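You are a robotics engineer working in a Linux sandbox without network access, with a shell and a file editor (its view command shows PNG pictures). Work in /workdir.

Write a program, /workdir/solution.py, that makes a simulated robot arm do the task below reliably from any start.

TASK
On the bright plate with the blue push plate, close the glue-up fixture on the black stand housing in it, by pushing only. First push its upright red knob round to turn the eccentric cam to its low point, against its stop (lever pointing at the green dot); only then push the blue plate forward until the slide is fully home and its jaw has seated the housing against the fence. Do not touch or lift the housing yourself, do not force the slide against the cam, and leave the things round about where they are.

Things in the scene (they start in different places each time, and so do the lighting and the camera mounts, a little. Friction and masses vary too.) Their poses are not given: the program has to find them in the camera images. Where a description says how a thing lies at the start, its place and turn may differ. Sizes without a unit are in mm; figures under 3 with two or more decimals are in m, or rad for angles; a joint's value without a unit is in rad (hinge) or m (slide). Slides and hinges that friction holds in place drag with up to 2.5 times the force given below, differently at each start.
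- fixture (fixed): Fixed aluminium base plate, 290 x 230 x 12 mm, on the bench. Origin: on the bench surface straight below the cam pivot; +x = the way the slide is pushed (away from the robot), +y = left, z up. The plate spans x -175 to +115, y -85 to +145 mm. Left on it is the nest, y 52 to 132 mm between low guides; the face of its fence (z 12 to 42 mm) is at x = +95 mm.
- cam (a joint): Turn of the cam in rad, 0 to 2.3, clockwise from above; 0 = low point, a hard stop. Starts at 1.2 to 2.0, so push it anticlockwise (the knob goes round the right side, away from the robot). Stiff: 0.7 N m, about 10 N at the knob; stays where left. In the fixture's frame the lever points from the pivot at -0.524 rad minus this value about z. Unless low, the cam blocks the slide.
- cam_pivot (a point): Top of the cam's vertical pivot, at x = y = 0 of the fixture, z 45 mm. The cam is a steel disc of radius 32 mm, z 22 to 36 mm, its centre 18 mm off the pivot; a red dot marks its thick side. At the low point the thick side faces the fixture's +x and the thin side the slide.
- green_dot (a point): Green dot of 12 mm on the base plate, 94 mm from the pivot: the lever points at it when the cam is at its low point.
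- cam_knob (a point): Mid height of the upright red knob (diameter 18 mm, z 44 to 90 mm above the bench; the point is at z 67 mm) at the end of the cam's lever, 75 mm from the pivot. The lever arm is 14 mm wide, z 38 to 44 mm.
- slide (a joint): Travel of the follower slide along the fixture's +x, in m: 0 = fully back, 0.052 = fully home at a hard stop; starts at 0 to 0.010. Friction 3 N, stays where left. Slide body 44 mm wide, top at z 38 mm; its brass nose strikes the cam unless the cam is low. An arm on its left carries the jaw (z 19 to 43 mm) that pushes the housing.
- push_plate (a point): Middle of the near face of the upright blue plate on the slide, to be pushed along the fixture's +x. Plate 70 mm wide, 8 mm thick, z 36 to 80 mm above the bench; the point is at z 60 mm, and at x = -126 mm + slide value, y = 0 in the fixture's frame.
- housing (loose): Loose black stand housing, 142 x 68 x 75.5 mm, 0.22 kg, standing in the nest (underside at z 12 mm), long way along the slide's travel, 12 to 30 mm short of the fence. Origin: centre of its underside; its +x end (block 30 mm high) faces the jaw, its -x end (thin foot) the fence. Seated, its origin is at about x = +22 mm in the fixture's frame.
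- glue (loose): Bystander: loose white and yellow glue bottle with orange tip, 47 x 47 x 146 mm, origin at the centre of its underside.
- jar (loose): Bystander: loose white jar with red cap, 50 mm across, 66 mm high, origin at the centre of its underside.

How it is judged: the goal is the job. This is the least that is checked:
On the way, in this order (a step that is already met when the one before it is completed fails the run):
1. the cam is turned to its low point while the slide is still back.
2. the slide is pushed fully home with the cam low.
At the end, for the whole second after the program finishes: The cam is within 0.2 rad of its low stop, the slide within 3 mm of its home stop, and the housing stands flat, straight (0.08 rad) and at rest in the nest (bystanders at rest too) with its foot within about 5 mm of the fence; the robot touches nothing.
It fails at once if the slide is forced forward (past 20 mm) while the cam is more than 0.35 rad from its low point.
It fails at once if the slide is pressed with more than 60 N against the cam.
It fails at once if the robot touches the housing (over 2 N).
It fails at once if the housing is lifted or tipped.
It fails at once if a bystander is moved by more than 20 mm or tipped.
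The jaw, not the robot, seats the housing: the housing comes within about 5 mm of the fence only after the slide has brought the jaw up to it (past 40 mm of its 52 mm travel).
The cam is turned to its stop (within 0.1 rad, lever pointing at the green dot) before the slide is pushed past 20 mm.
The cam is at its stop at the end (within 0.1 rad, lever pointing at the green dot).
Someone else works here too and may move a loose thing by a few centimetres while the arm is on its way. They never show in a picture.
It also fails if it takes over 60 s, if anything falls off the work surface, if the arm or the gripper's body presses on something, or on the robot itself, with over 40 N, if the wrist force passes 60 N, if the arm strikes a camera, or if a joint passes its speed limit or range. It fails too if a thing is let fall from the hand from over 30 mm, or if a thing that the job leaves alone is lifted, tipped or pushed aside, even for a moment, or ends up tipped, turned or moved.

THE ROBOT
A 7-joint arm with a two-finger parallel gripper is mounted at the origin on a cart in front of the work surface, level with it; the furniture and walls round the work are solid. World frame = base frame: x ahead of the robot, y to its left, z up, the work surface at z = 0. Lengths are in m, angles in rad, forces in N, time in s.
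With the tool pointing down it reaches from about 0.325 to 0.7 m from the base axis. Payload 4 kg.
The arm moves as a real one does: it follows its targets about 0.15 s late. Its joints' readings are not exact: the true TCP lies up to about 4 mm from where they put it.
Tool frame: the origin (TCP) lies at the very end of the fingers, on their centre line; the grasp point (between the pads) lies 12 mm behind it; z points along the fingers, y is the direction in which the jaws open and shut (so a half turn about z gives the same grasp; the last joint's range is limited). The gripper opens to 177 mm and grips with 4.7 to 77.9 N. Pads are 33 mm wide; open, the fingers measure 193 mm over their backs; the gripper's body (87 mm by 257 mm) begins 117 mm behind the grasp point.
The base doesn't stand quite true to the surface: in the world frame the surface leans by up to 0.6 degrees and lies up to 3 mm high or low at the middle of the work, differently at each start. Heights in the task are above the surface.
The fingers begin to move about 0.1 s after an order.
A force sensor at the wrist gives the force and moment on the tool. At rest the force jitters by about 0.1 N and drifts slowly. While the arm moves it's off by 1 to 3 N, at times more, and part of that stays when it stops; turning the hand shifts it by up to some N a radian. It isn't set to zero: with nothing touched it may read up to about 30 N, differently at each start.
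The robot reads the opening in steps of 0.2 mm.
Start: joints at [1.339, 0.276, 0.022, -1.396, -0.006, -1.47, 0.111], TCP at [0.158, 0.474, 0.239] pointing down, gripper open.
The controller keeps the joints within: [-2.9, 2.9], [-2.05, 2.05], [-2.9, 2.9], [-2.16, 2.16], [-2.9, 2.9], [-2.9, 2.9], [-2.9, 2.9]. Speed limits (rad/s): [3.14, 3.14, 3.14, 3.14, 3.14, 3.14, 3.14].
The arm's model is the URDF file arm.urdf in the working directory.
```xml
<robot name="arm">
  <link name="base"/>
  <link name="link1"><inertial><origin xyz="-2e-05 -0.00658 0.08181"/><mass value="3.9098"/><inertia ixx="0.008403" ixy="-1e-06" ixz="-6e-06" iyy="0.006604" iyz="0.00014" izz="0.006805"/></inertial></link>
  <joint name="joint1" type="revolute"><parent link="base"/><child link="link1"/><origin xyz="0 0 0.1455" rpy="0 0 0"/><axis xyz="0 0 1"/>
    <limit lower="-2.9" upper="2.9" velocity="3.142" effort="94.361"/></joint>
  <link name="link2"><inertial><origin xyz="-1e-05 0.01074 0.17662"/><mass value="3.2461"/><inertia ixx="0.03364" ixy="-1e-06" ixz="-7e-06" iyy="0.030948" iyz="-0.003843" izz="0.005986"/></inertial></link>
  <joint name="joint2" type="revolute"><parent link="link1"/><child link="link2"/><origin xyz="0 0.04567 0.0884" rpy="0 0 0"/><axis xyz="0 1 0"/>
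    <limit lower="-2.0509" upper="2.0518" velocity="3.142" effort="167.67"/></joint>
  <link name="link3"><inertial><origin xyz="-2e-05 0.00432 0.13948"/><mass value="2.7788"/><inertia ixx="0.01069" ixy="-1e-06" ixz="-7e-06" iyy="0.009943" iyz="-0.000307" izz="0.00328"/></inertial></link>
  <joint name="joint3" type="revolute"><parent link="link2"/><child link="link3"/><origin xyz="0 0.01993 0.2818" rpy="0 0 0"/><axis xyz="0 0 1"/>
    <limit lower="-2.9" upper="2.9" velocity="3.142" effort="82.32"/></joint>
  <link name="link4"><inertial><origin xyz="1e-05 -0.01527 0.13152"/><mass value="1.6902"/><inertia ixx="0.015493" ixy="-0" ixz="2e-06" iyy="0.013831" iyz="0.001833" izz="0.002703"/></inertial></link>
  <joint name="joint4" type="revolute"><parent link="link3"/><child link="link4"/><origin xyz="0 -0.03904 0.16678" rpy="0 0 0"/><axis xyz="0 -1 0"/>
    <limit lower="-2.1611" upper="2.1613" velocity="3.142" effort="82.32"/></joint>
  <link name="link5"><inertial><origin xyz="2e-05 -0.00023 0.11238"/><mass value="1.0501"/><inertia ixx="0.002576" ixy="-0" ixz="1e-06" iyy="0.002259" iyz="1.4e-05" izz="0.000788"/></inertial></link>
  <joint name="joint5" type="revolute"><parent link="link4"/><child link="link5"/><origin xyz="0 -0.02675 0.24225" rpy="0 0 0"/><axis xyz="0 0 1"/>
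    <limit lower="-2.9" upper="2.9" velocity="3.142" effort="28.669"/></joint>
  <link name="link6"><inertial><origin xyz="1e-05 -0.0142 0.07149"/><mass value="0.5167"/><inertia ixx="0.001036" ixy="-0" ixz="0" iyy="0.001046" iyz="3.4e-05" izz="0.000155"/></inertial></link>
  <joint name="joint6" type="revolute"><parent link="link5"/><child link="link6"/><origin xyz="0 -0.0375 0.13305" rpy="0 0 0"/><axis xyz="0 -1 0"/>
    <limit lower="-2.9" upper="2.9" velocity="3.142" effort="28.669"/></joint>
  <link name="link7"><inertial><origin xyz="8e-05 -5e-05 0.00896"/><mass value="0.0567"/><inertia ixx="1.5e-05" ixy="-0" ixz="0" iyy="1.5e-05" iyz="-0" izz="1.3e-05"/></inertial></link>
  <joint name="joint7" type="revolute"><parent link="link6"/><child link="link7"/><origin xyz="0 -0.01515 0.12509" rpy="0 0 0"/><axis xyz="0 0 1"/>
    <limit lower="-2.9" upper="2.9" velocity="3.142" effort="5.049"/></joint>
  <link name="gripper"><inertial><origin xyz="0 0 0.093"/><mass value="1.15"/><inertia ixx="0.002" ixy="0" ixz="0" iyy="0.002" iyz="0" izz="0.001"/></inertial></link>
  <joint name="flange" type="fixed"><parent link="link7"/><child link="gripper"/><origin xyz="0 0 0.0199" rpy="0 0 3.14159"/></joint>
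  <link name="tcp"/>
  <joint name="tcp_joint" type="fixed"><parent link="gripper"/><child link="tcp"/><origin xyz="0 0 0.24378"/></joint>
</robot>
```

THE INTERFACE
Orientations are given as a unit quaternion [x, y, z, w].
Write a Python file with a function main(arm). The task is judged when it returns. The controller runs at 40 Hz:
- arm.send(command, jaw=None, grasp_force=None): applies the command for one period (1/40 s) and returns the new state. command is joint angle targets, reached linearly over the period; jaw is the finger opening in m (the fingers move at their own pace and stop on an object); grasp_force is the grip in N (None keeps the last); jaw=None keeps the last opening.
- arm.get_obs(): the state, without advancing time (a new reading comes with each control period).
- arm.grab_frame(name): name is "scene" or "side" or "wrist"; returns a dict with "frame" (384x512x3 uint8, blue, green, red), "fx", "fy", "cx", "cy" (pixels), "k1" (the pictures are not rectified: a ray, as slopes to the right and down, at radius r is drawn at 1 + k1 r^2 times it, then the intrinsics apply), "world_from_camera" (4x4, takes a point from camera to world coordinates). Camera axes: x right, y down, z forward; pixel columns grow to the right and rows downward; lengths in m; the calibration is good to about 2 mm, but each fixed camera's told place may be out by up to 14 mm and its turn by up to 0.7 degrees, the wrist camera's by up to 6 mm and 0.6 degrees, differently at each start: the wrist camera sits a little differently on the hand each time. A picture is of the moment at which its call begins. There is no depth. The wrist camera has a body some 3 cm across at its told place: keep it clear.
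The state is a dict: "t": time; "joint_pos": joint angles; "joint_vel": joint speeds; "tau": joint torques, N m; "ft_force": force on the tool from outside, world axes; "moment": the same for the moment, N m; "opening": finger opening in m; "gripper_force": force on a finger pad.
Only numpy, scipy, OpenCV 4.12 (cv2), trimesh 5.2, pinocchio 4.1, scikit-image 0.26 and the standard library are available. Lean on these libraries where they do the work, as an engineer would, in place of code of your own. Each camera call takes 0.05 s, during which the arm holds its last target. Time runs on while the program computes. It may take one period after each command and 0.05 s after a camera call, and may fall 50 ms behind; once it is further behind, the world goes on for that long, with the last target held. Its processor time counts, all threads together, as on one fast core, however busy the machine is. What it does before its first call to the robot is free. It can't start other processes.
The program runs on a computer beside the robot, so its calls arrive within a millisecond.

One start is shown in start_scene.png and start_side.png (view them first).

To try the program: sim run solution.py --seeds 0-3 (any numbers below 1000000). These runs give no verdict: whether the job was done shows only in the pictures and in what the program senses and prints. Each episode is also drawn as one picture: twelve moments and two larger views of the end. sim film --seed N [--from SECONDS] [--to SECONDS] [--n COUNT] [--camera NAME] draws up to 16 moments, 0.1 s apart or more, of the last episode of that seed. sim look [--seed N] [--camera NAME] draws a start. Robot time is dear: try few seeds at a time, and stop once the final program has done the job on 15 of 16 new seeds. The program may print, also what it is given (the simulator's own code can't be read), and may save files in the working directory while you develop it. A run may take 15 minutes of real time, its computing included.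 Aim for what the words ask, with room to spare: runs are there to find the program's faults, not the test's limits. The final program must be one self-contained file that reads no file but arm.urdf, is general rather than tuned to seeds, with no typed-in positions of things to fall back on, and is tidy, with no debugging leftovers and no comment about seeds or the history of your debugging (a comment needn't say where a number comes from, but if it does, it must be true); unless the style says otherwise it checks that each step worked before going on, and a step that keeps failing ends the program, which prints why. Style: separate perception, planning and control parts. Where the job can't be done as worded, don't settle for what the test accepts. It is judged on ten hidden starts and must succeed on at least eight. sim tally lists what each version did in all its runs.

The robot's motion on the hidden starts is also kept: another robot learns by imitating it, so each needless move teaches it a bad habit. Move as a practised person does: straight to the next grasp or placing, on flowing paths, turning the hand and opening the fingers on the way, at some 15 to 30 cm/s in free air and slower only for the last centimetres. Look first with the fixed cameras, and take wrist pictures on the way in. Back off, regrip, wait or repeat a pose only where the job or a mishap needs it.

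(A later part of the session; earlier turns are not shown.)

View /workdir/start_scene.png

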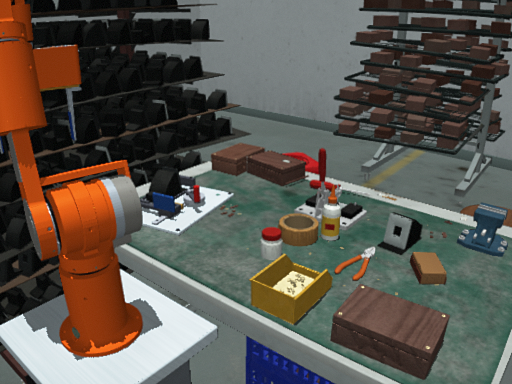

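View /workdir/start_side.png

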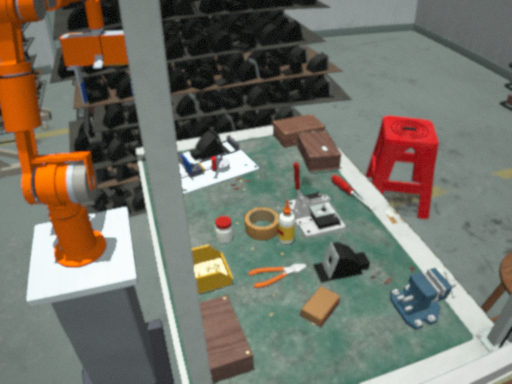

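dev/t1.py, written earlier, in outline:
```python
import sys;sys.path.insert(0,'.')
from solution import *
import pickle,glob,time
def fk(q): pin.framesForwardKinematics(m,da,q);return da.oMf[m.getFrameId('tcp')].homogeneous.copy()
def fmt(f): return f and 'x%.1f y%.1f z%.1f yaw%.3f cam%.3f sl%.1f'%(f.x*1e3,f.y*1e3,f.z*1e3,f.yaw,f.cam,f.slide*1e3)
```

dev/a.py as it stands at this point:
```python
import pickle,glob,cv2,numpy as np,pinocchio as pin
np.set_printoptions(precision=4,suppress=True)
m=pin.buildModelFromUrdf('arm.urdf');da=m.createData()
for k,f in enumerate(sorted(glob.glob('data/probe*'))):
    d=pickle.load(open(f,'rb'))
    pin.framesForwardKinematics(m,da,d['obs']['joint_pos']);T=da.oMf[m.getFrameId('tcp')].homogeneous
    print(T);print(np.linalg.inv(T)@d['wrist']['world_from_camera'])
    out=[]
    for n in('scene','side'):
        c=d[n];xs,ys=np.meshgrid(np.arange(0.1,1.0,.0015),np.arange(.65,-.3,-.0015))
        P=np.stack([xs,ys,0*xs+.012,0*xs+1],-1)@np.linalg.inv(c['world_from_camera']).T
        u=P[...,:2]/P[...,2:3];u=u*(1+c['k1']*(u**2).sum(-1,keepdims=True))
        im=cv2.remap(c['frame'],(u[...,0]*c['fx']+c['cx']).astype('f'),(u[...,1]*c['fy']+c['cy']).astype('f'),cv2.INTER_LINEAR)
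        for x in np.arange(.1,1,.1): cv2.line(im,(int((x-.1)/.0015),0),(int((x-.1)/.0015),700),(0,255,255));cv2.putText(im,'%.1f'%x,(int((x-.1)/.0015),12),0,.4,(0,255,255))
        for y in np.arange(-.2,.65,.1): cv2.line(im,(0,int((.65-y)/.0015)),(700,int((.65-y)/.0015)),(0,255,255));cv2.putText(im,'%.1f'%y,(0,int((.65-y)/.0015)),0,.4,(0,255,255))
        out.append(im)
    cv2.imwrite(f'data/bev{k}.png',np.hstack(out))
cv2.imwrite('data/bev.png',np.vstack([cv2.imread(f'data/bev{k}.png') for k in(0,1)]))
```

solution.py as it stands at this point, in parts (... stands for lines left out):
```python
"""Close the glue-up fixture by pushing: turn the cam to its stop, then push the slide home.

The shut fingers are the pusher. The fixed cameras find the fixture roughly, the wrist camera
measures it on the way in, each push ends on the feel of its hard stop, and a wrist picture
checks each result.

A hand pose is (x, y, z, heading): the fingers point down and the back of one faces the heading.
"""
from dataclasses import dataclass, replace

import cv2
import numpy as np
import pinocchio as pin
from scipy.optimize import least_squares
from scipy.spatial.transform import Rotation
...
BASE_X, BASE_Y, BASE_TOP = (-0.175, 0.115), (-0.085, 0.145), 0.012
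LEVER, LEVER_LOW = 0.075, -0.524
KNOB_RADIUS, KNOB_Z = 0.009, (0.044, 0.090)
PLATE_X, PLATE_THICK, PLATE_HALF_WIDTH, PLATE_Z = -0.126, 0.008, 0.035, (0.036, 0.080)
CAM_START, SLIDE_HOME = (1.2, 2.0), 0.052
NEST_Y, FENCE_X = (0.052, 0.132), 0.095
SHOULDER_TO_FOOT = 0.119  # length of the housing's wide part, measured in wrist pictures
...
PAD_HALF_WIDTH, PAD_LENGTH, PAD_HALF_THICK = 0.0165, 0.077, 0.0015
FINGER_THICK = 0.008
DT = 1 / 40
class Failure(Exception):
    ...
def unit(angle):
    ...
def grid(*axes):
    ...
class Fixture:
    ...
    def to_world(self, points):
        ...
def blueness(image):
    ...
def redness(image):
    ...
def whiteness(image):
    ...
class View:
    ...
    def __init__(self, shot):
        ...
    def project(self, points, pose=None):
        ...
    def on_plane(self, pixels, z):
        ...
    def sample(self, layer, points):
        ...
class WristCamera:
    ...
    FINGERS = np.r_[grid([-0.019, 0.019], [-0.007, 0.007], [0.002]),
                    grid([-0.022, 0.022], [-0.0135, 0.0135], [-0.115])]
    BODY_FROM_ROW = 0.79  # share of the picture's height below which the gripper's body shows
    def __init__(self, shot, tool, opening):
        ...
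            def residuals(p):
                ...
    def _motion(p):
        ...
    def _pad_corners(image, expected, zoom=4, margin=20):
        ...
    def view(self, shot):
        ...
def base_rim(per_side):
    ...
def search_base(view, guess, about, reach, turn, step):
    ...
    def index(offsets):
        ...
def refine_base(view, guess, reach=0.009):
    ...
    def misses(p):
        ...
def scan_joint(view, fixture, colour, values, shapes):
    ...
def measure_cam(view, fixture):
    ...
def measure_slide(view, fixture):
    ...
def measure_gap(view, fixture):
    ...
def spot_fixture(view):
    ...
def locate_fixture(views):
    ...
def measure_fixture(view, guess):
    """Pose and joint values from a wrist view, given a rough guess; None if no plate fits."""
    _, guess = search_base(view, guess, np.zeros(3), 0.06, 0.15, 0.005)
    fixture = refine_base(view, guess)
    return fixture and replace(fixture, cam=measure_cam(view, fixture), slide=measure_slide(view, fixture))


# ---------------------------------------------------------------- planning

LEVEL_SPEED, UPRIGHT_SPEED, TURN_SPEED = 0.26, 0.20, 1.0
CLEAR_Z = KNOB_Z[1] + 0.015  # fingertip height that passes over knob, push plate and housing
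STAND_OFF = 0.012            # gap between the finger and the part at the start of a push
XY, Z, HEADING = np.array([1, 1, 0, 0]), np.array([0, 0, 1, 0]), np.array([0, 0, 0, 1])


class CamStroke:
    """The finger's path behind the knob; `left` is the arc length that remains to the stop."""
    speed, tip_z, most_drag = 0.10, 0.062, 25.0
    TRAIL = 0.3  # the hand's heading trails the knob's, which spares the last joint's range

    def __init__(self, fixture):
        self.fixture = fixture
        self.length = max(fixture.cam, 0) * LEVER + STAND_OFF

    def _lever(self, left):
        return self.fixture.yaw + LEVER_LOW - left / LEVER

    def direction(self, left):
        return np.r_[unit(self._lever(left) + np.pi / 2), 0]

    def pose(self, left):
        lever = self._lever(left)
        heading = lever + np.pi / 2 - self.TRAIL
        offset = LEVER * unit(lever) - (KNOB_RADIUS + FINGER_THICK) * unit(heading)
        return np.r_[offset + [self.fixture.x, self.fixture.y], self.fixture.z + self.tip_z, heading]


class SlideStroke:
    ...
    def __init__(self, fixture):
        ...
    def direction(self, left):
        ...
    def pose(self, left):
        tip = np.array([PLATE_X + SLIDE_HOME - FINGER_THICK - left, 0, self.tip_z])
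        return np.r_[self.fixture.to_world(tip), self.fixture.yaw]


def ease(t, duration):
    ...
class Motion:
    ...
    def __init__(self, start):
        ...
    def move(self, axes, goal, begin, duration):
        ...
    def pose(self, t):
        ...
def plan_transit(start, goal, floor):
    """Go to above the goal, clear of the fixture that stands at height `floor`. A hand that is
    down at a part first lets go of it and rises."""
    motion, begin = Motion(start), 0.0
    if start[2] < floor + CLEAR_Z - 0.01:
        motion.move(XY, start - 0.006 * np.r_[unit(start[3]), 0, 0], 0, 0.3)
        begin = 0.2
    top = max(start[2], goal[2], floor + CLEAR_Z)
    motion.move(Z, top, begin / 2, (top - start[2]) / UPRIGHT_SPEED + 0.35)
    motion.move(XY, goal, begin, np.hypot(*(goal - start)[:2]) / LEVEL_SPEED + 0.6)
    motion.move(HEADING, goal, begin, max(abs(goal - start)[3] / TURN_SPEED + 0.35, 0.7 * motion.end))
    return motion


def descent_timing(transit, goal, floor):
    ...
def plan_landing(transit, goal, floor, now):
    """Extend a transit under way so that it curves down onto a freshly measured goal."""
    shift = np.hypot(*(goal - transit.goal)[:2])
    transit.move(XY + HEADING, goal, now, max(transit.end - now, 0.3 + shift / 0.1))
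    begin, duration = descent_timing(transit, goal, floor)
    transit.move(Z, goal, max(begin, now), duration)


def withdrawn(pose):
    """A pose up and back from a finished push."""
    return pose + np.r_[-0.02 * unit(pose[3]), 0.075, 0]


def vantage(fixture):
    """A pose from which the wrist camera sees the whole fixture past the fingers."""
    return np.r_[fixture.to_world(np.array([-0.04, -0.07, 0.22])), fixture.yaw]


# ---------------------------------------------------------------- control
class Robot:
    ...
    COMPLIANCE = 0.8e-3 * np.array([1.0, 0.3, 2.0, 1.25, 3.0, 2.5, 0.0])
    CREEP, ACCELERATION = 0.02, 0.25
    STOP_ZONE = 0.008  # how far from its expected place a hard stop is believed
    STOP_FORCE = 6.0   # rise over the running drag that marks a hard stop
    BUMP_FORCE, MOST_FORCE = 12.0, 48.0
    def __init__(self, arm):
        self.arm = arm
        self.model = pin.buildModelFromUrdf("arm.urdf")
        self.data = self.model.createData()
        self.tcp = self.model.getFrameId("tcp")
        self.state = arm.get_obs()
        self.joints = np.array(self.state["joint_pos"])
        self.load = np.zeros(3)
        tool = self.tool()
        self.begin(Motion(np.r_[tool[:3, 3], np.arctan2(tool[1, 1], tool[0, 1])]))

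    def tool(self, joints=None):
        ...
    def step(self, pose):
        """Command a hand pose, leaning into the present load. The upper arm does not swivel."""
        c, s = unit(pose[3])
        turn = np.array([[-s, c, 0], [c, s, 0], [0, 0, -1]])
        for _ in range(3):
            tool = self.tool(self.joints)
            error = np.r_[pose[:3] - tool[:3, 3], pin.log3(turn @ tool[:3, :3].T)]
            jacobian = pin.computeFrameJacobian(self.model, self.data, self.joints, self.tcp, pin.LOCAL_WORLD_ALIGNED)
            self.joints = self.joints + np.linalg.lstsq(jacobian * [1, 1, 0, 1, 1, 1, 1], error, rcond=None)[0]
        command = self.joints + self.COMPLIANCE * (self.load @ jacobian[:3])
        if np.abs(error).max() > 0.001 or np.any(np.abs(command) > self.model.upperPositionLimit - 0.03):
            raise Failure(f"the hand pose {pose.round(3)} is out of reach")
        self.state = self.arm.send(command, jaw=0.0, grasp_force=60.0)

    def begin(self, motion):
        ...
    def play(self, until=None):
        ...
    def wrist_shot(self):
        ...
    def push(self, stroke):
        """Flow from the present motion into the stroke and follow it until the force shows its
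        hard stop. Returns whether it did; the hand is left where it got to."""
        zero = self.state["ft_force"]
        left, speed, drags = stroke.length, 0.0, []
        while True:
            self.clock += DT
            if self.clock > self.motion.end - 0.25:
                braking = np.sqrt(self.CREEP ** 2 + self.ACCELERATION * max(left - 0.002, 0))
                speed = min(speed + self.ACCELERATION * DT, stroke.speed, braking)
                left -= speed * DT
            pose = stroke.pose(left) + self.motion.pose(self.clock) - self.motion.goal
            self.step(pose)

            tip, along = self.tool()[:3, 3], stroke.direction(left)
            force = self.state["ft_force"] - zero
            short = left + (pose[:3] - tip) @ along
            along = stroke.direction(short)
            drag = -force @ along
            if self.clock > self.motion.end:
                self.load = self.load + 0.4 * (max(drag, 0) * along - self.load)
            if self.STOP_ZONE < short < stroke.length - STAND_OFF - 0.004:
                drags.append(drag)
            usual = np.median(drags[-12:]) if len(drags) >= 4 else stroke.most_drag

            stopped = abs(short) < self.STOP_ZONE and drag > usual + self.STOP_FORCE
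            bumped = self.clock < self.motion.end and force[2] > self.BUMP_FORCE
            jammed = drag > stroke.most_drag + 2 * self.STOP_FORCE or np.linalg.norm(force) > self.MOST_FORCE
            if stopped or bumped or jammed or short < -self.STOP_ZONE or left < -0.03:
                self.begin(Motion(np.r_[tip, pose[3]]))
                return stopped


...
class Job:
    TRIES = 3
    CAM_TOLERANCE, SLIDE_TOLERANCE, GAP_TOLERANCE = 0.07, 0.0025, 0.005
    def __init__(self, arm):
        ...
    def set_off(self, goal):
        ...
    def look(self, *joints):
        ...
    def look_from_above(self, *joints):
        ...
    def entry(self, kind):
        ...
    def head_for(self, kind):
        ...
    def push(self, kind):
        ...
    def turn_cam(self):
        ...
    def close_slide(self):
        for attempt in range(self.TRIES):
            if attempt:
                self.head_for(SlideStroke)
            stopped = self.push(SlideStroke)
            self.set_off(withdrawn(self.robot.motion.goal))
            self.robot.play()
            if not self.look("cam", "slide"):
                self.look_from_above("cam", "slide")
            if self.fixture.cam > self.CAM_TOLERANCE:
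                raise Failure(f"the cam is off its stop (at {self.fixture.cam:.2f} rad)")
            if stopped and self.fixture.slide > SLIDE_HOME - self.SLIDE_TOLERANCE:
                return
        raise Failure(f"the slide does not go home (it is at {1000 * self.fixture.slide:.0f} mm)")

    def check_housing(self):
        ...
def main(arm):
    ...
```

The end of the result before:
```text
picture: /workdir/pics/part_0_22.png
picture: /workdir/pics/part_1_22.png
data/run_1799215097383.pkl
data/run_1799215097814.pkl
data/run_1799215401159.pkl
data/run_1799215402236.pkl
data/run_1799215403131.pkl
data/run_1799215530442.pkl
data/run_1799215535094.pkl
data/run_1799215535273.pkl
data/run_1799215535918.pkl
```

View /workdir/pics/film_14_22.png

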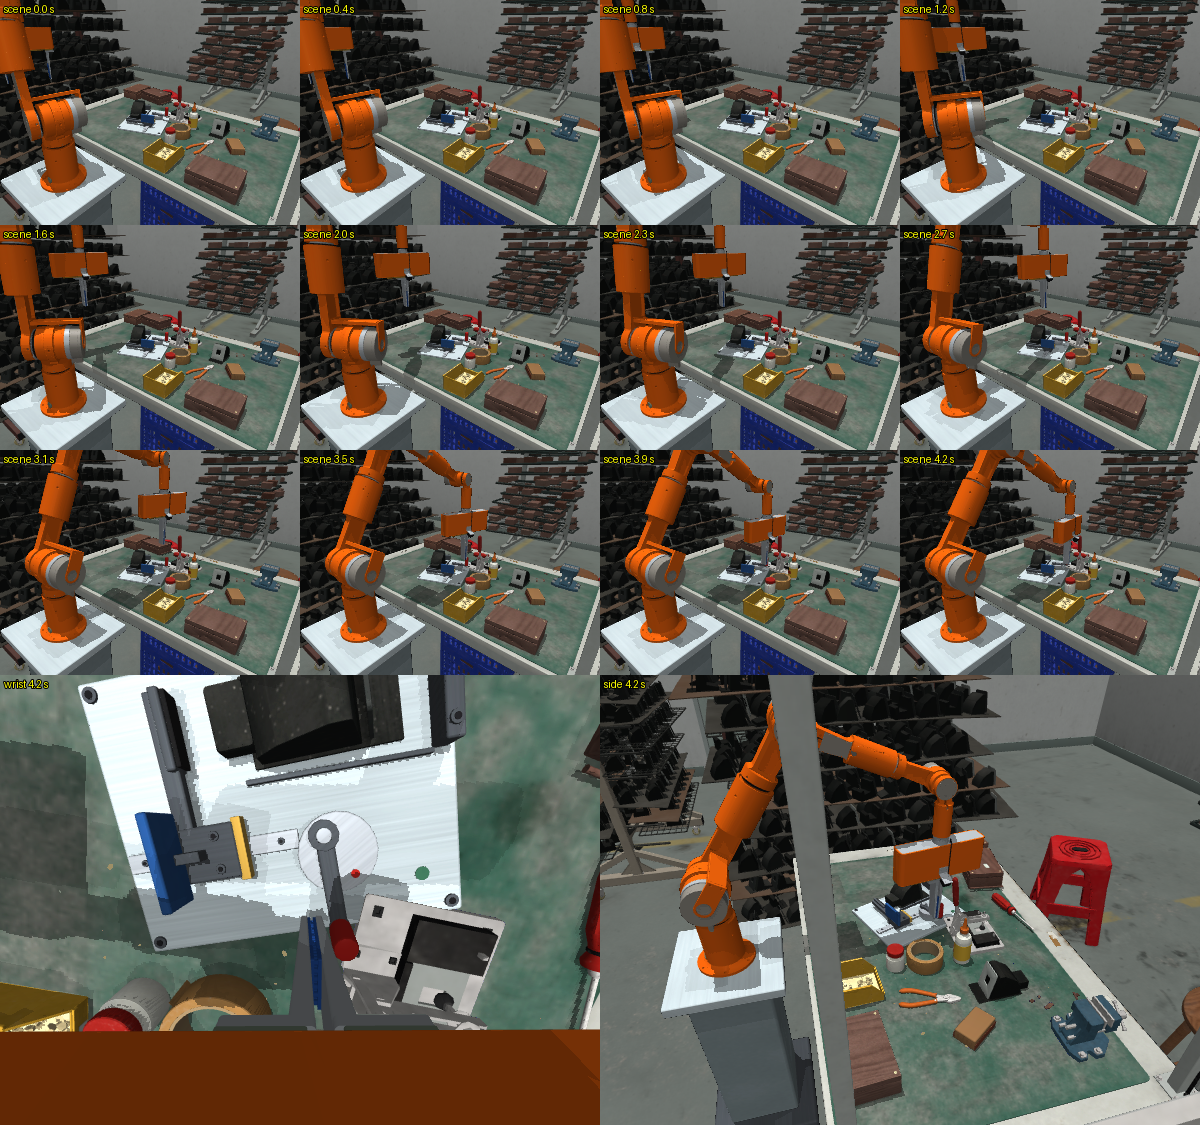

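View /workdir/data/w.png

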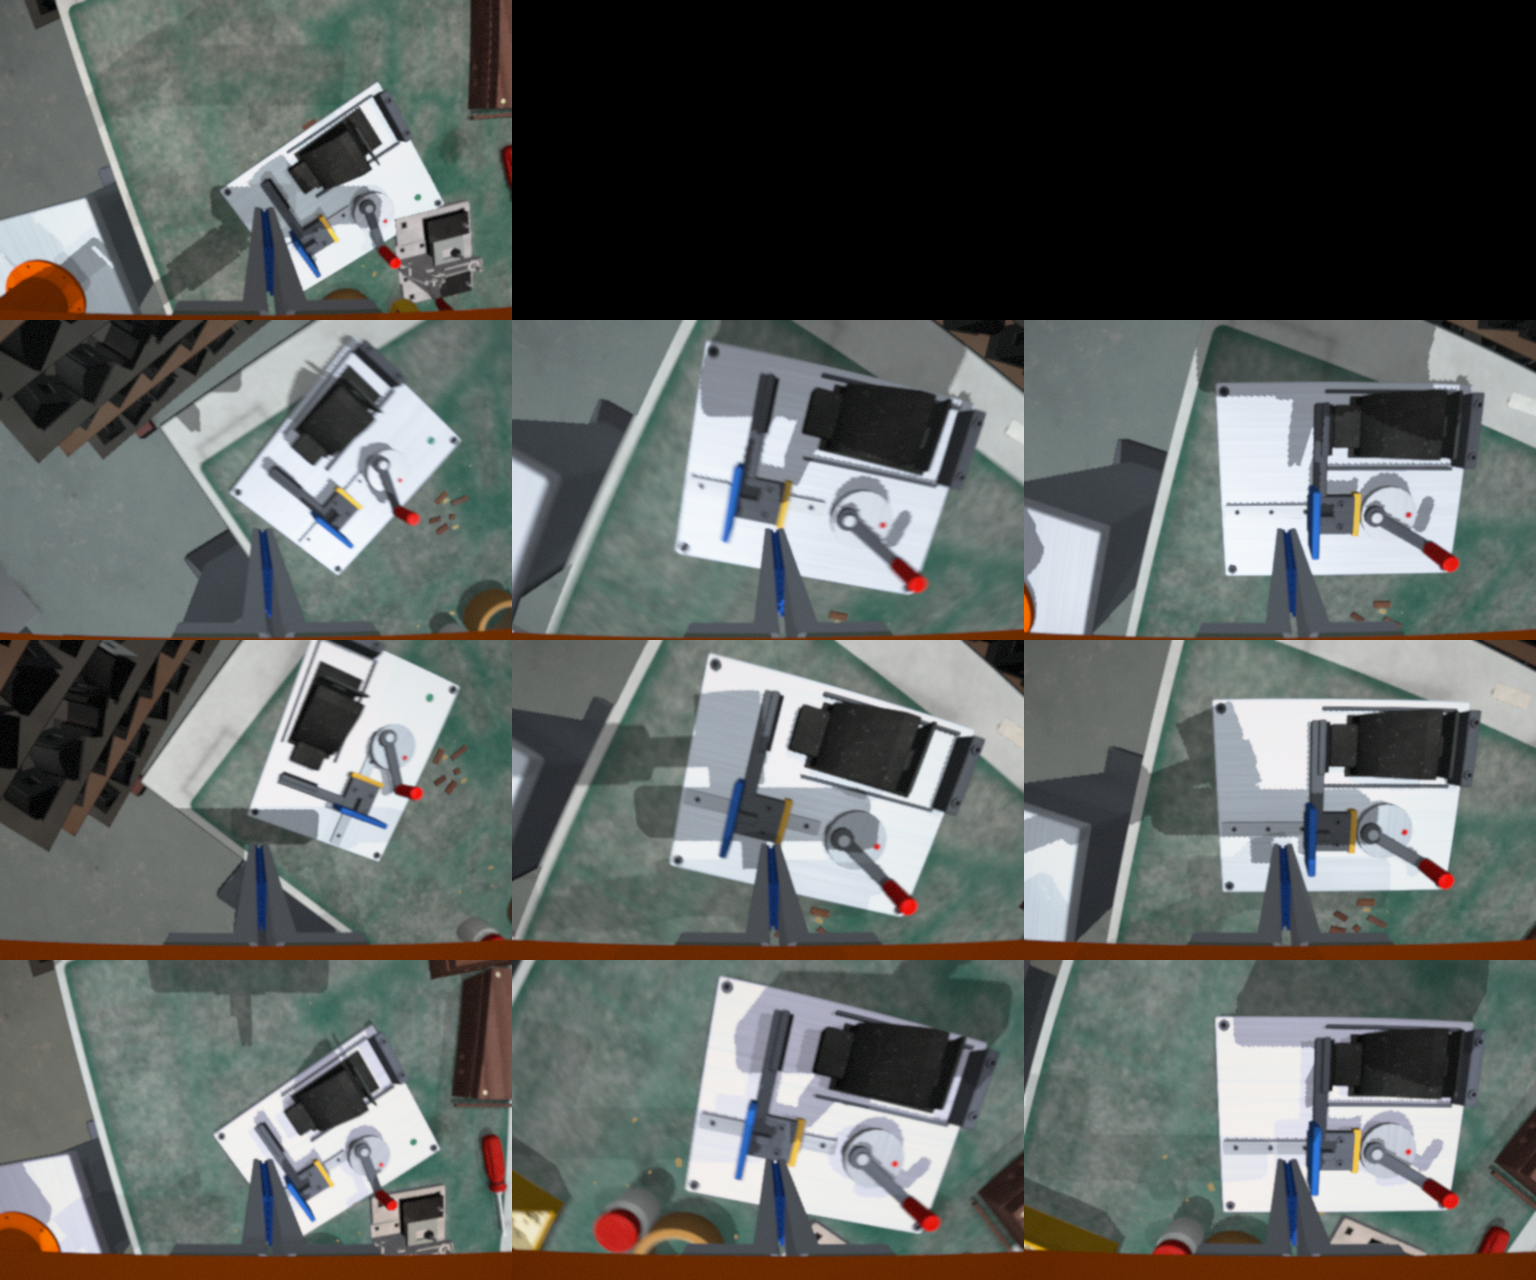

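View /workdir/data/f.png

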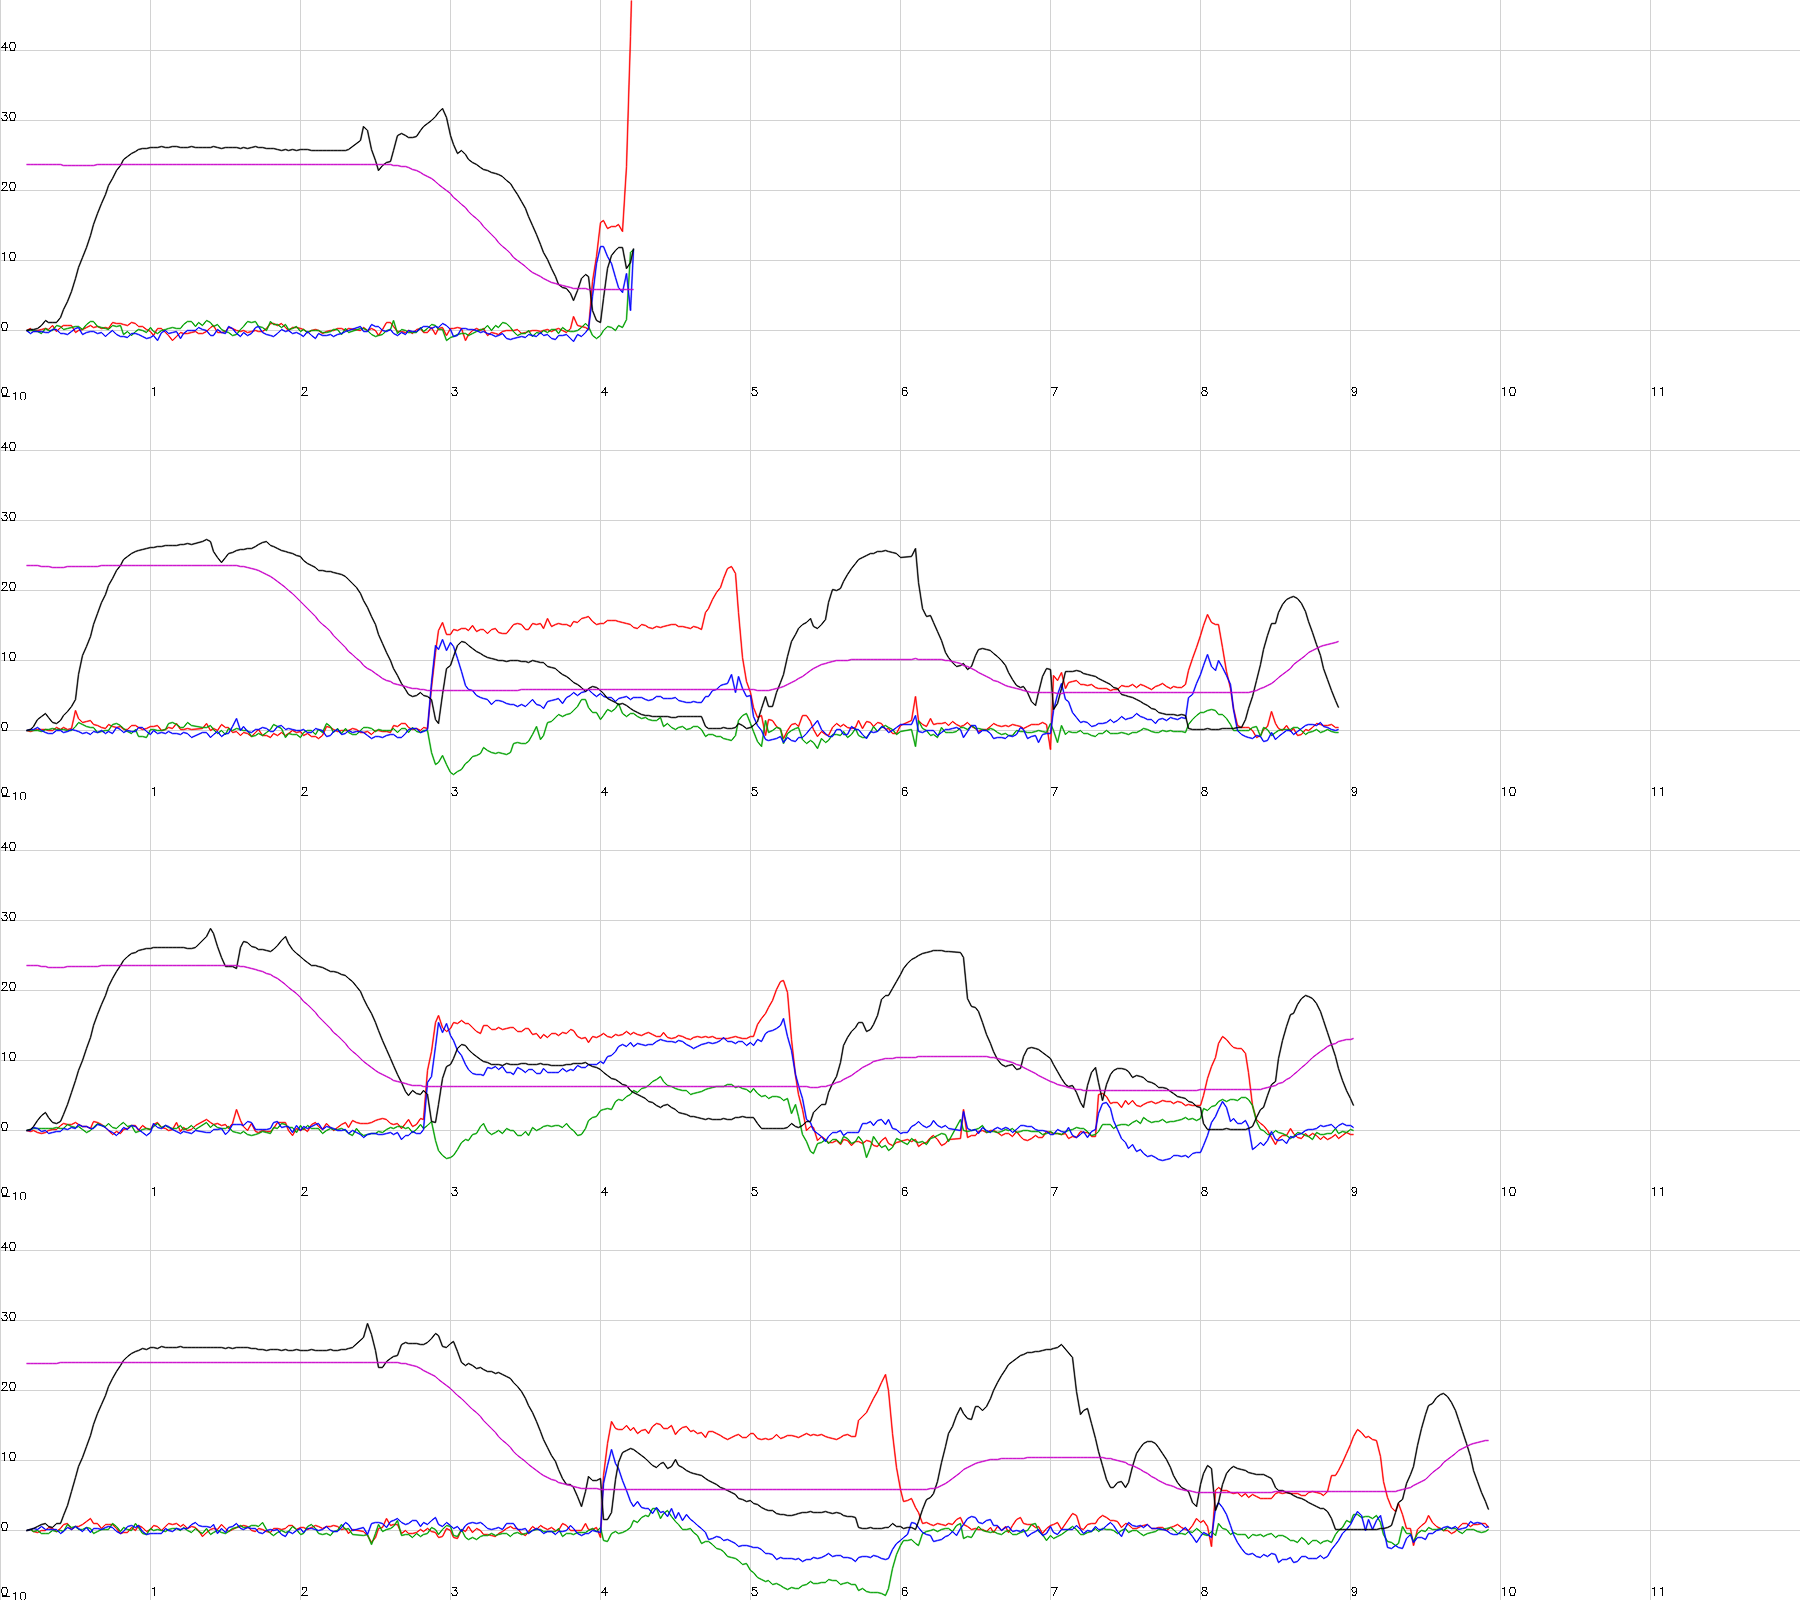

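```bash
cd /workdir; cat > dev/t4.py <<'E'
import sys;sys.path.insert(0,'dev')
from t1 import *
np.set_printoptions(precision=3,suppress=True,linewidth=200)
L=pickle.load(open('data/run_1799215530442.pkl','rb'));S=L['send'];W0=np.r_[S[-25][1]['ft_force'],S[-25][1]['moment']]
for q,o in S[-12:]:
    T=fk(o['joint_pos']);R=T[:3,:3];w=np.r_[o['ft_force'],o['moment']]-W0
    print(round(o['t'],3),T[:3,3],'head %.2f'%np.arctan2(R[1,1],R[0,1]),'F',R.T@w[:3],'M',R.T@w[3:])
ims=[]
for f in sorted(glob.glob('data/run_*'))+sorted(glob.glob('data/p2*')):
    L=pickle.load(open(f,'rb'))
    G=[s for n,o,s in L['grab'][3:] if n=='wrist'] if 'grab' in L else [s for o,s in L['w']]
    for s in G:
        v=View(s);p=v.project(np.array([.66,-.04,.17]))
        if 0<p[0]<512 and 0<p[1]<310:
            im=s['frame'].copy()
            for z in(.1,.14,.18): cv2.circle(im,tuple(v.project(np.array([.66,-.04,z])).astype(int)),2,(0,255,255),-1)
            ims.append(im);print(f,p)
cv2.imwrite('data/h.png',cv2.resize(np.hstack(ims[:3]),None,fx=1.3,fy=1.3))
E
python dev/t4.py
```

View /workdir/pics/part_0_22.png

```text
3.95 [ 0.581 -0.028  0.058] head -0.12 F [-0.75  -6.875 -5.463] M [ 1.357 -0.174 -0.057]
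3.975 [ 0.581 -0.029  0.058] head -0.09 F [ -1.205 -10.48  -10.268] M [ 2.469 -0.181 -0.079]
4.0 [ 0.581 -0.029  0.058] head -0.06 F [ -0.656 -15.314 -12.735] M [ 3.196 -0.029 -0.069]
4.025 [ 0.582 -0.029  0.058] head -0.03 F [ -0.061 -15.704 -12.68 ] M [ 3.3    0.12  -0.084]
4.05 [ 0.584 -0.029  0.058] head -0.00 F [  0.597 -14.548 -11.202] M [ 3.212  0.187 -0.087]
4.075 [ 0.587 -0.029  0.058] head 0.03 F [  0.47  -14.74  -10.252] M [ 3.207  0.253 -0.078]
4.1 [ 0.59  -0.029  0.058] head 0.07 F [  0.024 -14.742  -8.293] M [ 3.201  0.425 -0.099]
4.125 [ 0.593 -0.029  0.058] head 0.10 F [  0.676 -14.995  -6.846] M [ 3.176  0.479 -0.099]
4.15 [ 0.596 -0.029  0.058] head 0.13 F [  0.374 -13.996  -6.114] M [ 3.163  0.539 -0.138]
4.175 [ 0.598 -0.028  0.058] head 0.15 F [  1.573 -23.315  -8.796] M [3.913 0.439 1.871]
4.2 [ 0.596 -0.029  0.058] head 0.17 F [ 11.089 -41.975  -3.543] M [4.39  1.448 2.104]
4.225 [ 0.593 -0.031  0.057] head 0.19 F [ 11.568 -58.919 -12.22 ] M [6.313 1.052 3.15 ]
data/run_1799215530442.pkl [475.394 291.457]
data/p2_1799214557258.pkl [505.554 278.861]
data/p2_1799214557258.pkl [502.225 292.624]
data/p2_1799214557495.pkl [505.441 278.586]
data/p2_1799214557495.pkl [502.018 293.198]
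data/p2_1799214558825.pkl [506.013 278.833]
data/p2_1799214558825.pkl [502.146 292.267]
```

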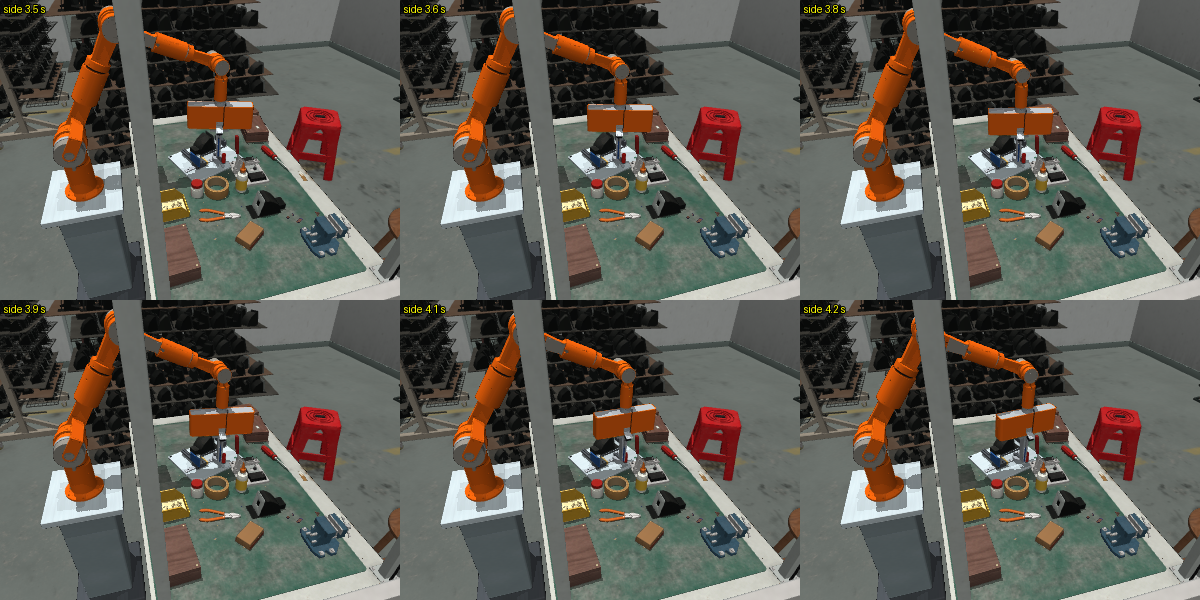

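```bash
cd /workdir; a=$(sim film --seed 33 --from 5.7 --to 5.8 --n 1 --camera side|awk '{print $2}'); b=$(sim film --seed 33 --from 5.0 --to 5.1 --n 1 --camera scene|awk '{print $2}');  c=$(sim film --seed 22 --from 4.2 --to 4.3 --n 1 --camera scene|awk '{print $2}'); python -c "
import cv2,numpy as np
I=[cv2.imread(f) for f in '$a $b $c'.split()];print([i.shape for i in I])
e=cv2.imread('pics/film_14_22.png')[675:,600:]
o=[cv2.resize(i[20:200,150:300] if i.shape[0]<400 else i[:300,180:430],(600,720),interpolation=cv2.INTER_CUBIC) for i in I]
cv2.imwrite('data/h2.png',np.hstack(o[:2]+[cv2.resize(e[110:320,255:430],(600,720),interpolation=cv2.INTER_CUBIC)]))
"
cat > dev/t5.py <<'E'
import sys;sys.path.insert(0,'dev')
from t1 import *
for f in sorted(glob.glob('data/run_*')):
    L=pickle.load(open(f,'rb'));G=L['grab'];W=WristCamera(G[2][2],fk(G[2][1]['joint_pos']),G[2][1]['opening']);V=[View(G[0][2]),View(G[1][2])];g=locate_fixture(V);g=measure_fixture(W.view(G[3][2]),g)
    rays=[];o=[]
    for v in V:
        s=spot_fixture(v)
        if s is None: break
        n,lab,st,_=cv2.connectedComponentsWithStats(np.uint8(redness(v.image)>.22));e=v.project(np.array([.65,-.08,.2]))
        k=[k for k in range(1,n) if st[k,3]>15];k=min(k,key=lambda k:np.hypot(*(st[k,:2]-e)));ys,xs=np.nonzero(lab==k);top=np.array([[xs[ys<=ys.min()+2].mean(),ys.min()-.5]])
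        o.append((v,top,np.array([g.x-s.x,g.y-s.y,0])))
    else:
        zs=np.arange(.05,.3,.002);P=lambda z:[v.on_plane(t,z)[0]+d*(1-z/v.pose[2,3]) for v,t,d in o];z=min(zs,key=lambda z:np.linalg.norm(P(z)[0]-P(z)[1]));print(np.round(P(z),3).tolist(),fmt(replace(g,slide=0)))
E
python dev/t5.py
```

View /workdir/data/h2.png

```text
[(450, 1200, 3), (450, 1200, 3), (450, 1200, 3)]
[[0.668, -0.144, 0.122], [0.686, 0.054, 0.122]] x564.5 y112.1 z-4.1 yaw0.324 cam1.785 sl0.0
[[0.638, -0.072, 0.21], [0.636, -0.072, 0.21]] x578.9 y143.2 z-1.9 yaw0.131 cam1.425 sl0.0
[[0.637, -0.074, 0.21], [0.637, -0.079, 0.21]] x529.3 y289.5 z-2.2 yaw0.206 cam1.249 sl0.0
[[0.709, 0.016, 0.092], [0.709, 0.084, 0.092]] x570.6 y119.9 z-0.7 yaw0.132 cam1.846 sl0.0
[[0.699, -0.049, 0.068], [0.725, 0.129, 0.068]] x545.6 y179.4 z-1.4 yaw0.247 cam1.724 sl0.0
[[0.653, -0.162, 0.13], [0.685, 0.042, 0.13]] x587.0 y44.0 z-3.7 yaw0.361 cam1.237 sl0.0
[[0.632, -0.072, 0.216], [0.633, -0.069, 0.216]] x460.5 y295.2 z-5.5 yaw0.327 cam1.521 sl0.0
[[0.627, -0.09, 0.216], [0.627, -0.089, 0.216]] x488.3 y275.0 z-1.9 yaw0.321 cam1.919 sl0.0
[[0.627, -0.093, 0.216], [0.627, -0.091, 0.216]] x615.8 y90.7 z-3.8 yaw0.435 cam1.202 sl0.0
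```

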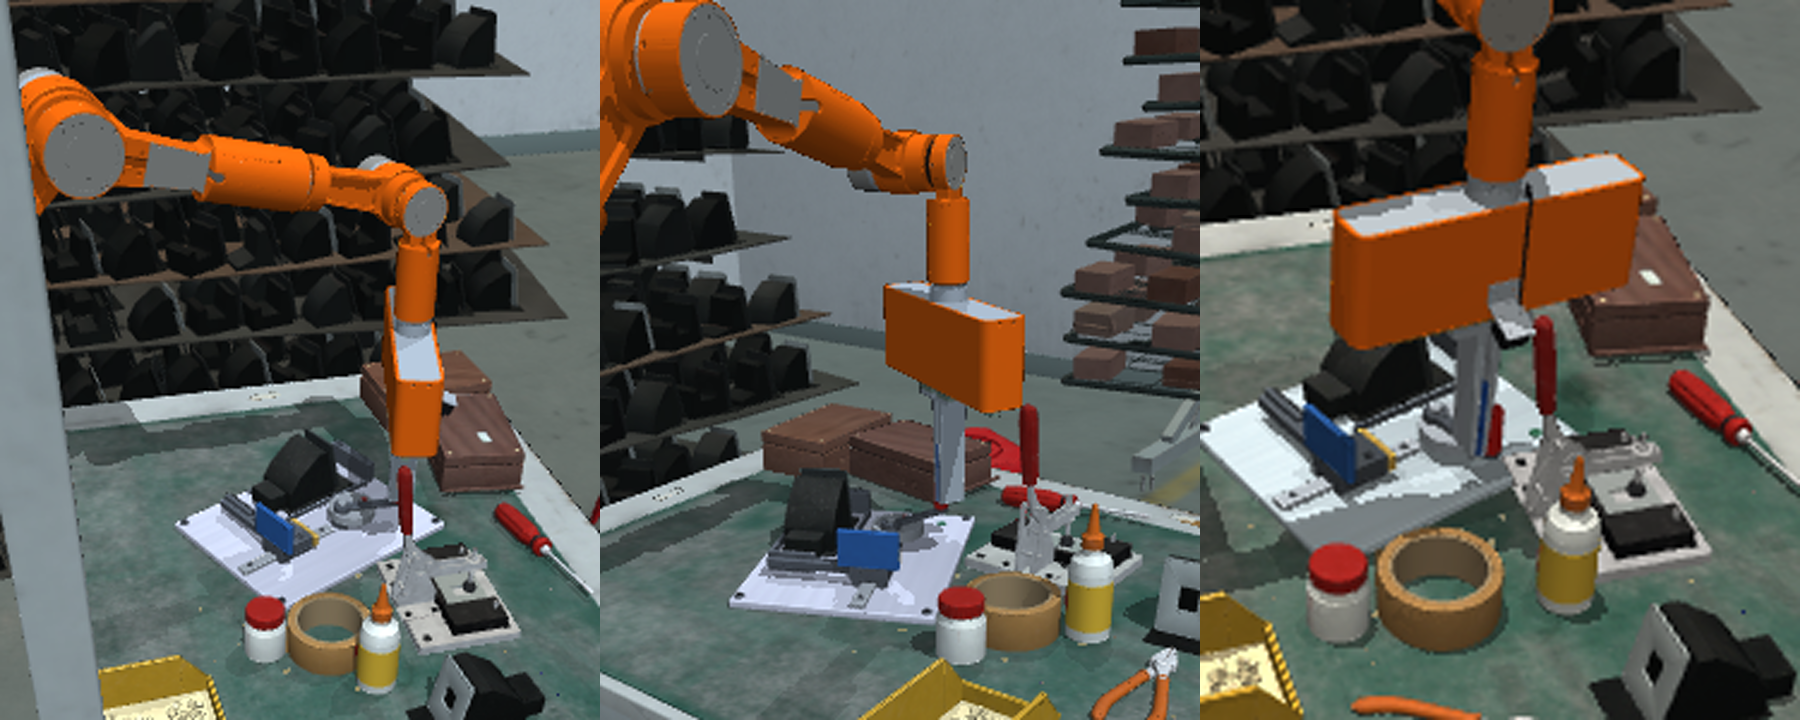

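```bash
cd /workdir; python - <<'E'
s=open('solution.py').read()
def rep(a,b):
    global s
    assert s.count(a)==1,a
    s=s.replace(a,b)
rep('''A hand pose is (x, y, z, heading): the fingers point down and the back of one faces the heading.
''','''A hand pose is (x, y, z, heading, lean x, lean y): the fingers point down with the back of one
facing the heading, and the whole hand is then tilted about its tip by the lean, a rotation vector.
''')
rep('''XY, Z, HEADING = np.array([1, 1, 0, 0]), np.array([0, 0, 1, 0]), np.array([0, 0, 0, 1])
''','''XY, Z, HEADING, LEAN = np.eye(4)[:, [0, 0, 1, 2, 3, 3]]  # masks of a pose's parts


def hand_pose(tip, heading, lean=(0, 0)):
    return np.r_[tip, heading, lean]


def backed_off(pose, back, up=0.0):
    """An upright pose behind and above the given one."""
    return hand_pose(pose[:3] + np.r_[-back * unit(pose[3]), up], pose[3])
''')
rep('''    speed, tip_z, most_drag = 0.10, 0.062, 25.0
    TRAIL = 0.3  # the hand's heading trails the knob's, which spares the last joint's range
''','''    speed, tip_z, most_drag = 0.10, 0.066, 25.0
    TRAIL = 0.3  # the hand's heading trails the knob's, which spares the last joint's range
    TILT = 0.45  # the hand leans in over the fixture, lifting its wide body over tall things beside it
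''')
rep('''        lever = self._lever(left)
        heading = lever + np.pi / 2 - self.TRAIL
        offset = LEVER * unit(lever) - (KNOB_RADIUS + FINGER_THICK) * unit(heading)
        return np.r_[offset + [self.fixture.x, self.fixture.y], self.fixture.z + self.tip_z, heading]
''','''        yaw, lever = self.fixture.yaw, self._lever(left) - self.fixture.yaw
        heading = lever + np.pi / 2 - self.TRAIL
        # Leaning, the finger's tip and its part level with the knob's top lie this far to either side.
        slant = (KNOB_Z[1] - self.tip_z) / 2 * np.tan(self.TILT)
        behind = KNOB_RADIUS + FINGER_THICK + slant * abs(np.sin(heading))
        tip = LEVER * unit(lever) - behind * unit(heading) - [0, slant]
        return hand_pose(self.fixture.to_world(np.r_[tip, self.tip_z]), yaw + heading, -self.TILT * unit(yaw))
''')
rep('''    def _lever(self, left):
        return self.fixture.yaw + LEVER_LOW - left / LEVER

''','')
rep("unit(self._lever(left) + np.pi / 2)","unit(self.fixture.yaw + LEVER_LOW - left / LEVER + np.pi / 2)")
rep("self._lever(left) - self.fixture.yaw","LEVER_LOW - left / LEVER")
rep("np.r_[self.fixture.to_world(tip), self.fixture.yaw]","hand_pose(self.fixture.to_world(tip), self.fixture.yaw)")
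rep("start - 0.006 * np.r_[unit(start[3]), 0, 0]","backed_off(start, 0.006)")
rep('''0.35, 0.7 * motion.end))
''','''0.35, 0.7 * motion.end))
    motion.move(LEAN, 0, begin, motion.end - begin)
''')
rep('''Go to above the goal, clear''','''Go to above the goal, upright and clear''')
rep('''upright and clear of the fixture that stands at height `floor`. A hand that is
    down''','''upright and clear of the fixture that stands at height `floor`.
    A hand that is down''')
rep('''    transit.move(Z, goal, max(begin, now), duration)
''','''    transit.move(Z, goal, max(begin, now), duration)
    transit.move(LEAN, goal, now, transit.end - now - 0.15)
''')
rep('''def withdrawn(pose):
    """A pose up and back from a finished push."""
    return pose + np.r_[-0.02 * unit(pose[3]), 0.075, 0]


''','')
rep("withdrawn(self.robot.motion.goal)","backed_off(self.robot.motion.goal, 0.02, up=0.075)")
rep("np.r_[fixture.to_world(np.array([-0.04, -0.07, 0.22])), fixture.yaw]","hand_pose(fixture.to_world(np.array([-0.04, -0.07, 0.22])), fixture.yaw)")
rep("np.r_[tool[:3, 3], np.arctan2(tool[1, 1], tool[0, 1])]","hand_pose(tool[:3, 3], np.arctan2(tool[1, 1], tool[0, 1]))")
rep("turn = np.array([[-s, c, 0]","turn = pin.exp3(np.r_[pose[4:], 0]) @ np.array([[-s, c, 0]")
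rep("np.r_[tip, pose[3]]","np.r_[tip, pose[3:]]")
open('solution.py','w').write(s)
E
cat > dev/clear.py <<'E'
import sys;sys.path.insert(0,'dev')
from t1 import *
import itertools
class A:
    def __init__(s): s.q=[np.array([1.339,.276,.022,-1.396,-.006,-1.47,.111])]
    def get_obs(s): return {'joint_pos':s.q[-1]}
    def send(s,q,**k): s.q.append(q);return s.get_obs()
H=np.c_[np.full(24,.635),np.full(24,-.078),np.linspace(.08,.213,24)]
boxes=[([-.027,-.129,-.26],[.027,.129,-.129]),([-.065,-.022,-.16],[0,.022,-.125]),([-.02,-.012,-.13],[.02,.012,0]),([.065,-.025,-.245],[.1,.015,-.205])]
def dist(T,P):
    p=(P-T[:3,3])@T[:3,:3];return min(np.linalg.norm(np.maximum(0,np.maximum(np.array(l)-p,p-np.array(h))),axis=1).min() for l,h in boxes)
for tilt in map(float,sys.argv[1:]):
  CamStroke.TILT=tilt;res=[]
  for (x,y),yaw,cam in itertools.product([(.54,.03),(.59,.03),(.63,.04),(.62,.09),(.57,.12),(.45,.3),(.53,.33),(.5,.17)],(0,.3,.55),(1.2,2.)):
    f=Fixture(x,y,-.003,yaw,cam,.01);a=A();r=Robot(a)
    try:
      for k in(CamStroke,SlideStroke):
        s=k(f);e=s.pose(s.length);r.begin(plan_transit(r.motion.goal,e,f.z));r.play(descent_timing(r.motion,e,f.z)[0]);plan_landing(r.motion,e,f.z,r.clock);r.play()
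        for l in np.arange(s.length,-.004,-.0025): r.step(s.pose(l))
        r.begin(Motion(s.pose(l)))
    except Failure as ex: print(f,ex);continue
    Q=np.array(a.q);Ts=[fk(q) for q in Q[::2]]
    Hs=f.to_world(grid(np.linspace(-.08,.095,12),[.052,.09,.132],[.088]))
    res.append((min(dist(T,H) for T in Ts)-.009,min(dist(T,Hs) for T in Ts),abs(Q[:,6]).max(),abs(Q[:,3]).max(),abs(Q[:,3]).min(),abs(np.diff(Q,axis=0)).max()*40,x,y,yaw,cam))
  R=np.array(res);print('tilt',tilt,'min',R[:,:6].min(0).round(3),'max',R[:,:6].max(0).round(3));print(R[R[:,0].argsort()[:5]].round(3))
E
python -c "import numpy as np;np.set_printoptions(suppress=True,linewidth=200);import sys;sys.argv=['',0,.35,.45,.55];exec(open('dev/clear.py').read())"
```

```text
tilt 0.0 min [-0.009  0.032  1.791  1.681  0.95   1.331] max [0.253 0.032 2.798 2.027 1.396 1.783]
[[-0.009  0.032  2.293  1.993  1.396  1.552  0.54   0.03   0.     1.2  ]
 [-0.009  0.032  2.293  1.993  1.396  1.552  0.54   0.03   0.     2.   ]
 [-0.009  0.032  2.566  1.98   1.361  1.405  0.54   0.03   0.3    1.2  ]
 [-0.009  0.032  2.566  1.98   1.361  1.513  0.54   0.03   0.3    2.   ]
 [-0.009  0.032  2.79   1.937  1.337  1.478  0.54   0.03   0.55   2.   ]]
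tilt 0.35 min [-0.007  0.032  1.532  1.681  0.979  1.443] max [0.295 0.032 2.446 2.027 1.396 1.545]
[[-0.007  0.032  2.446  1.681  1.158  1.445  0.63   0.04   0.55   1.2  ]
 [-0.007  0.032  2.446  1.748  1.281  1.523  0.63   0.04   0.55   2.   ]
 [-0.006  0.032  1.976  1.858  1.27   1.502  0.59   0.03   0.     2.   ]
 [-0.006  0.032  1.976  1.858  1.27   1.489  0.59   0.03   0.     1.2  ]
 [-0.001  0.032  2.24   1.727  1.196  1.508  0.63   0.04   0.3    2.   ]]
tilt 0.45 min [0.004 0.032 1.487 1.681 0.903 1.475] max [0.309 0.032 2.315 2.078 1.396 1.532]
[[0.004 0.032 2.315 1.681 1.153 1.479 0.63  0.04  0.55  1.2  ]
 [0.005 0.032 2.315 1.818 1.334 1.522 0.63  0.04  0.55  2.   ]
 [0.006 0.032 1.893 1.858 1.275 1.495 0.59  0.03  0.    1.2  ]
 [0.006 0.032 1.893 1.858 1.275 1.498 0.59  0.03  0.    2.   ]
 [0.012 0.032 2.136 1.727 1.217 1.492 0.63  0.04  0.3   1.2  ]]
Fixture(x=0.54, y=0.03, z=-0.003, yaw=0.55, cam=2.0, slide=0.01) the hand pose [ 0.488 -0.021  0.065 -0.863 -0.469 -0.287] is out of reach
tilt 0.55 min [0.012 0.026 1.451 1.685 0.821 1.487] max [0.316 0.032 2.177 2.027 1.396 1.59 ]
[[0.012 0.032 1.98  1.843 1.343 1.503 0.59  0.03  0.3   1.2  ]
 [0.012 0.026 1.98  1.857 1.396 1.506 0.59  0.03  0.3   2.   ]
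 [0.012 0.026 2.124 2.003 1.396 1.543 0.59  0.03  0.55  2.   ]
 [0.012 0.032 2.124 1.878 1.298 1.503 0.59  0.03  0.55  1.2  ]
 [0.012 0.026 1.817 1.858 1.277 1.497 0.59  0.03  0.    2.   ]]
```

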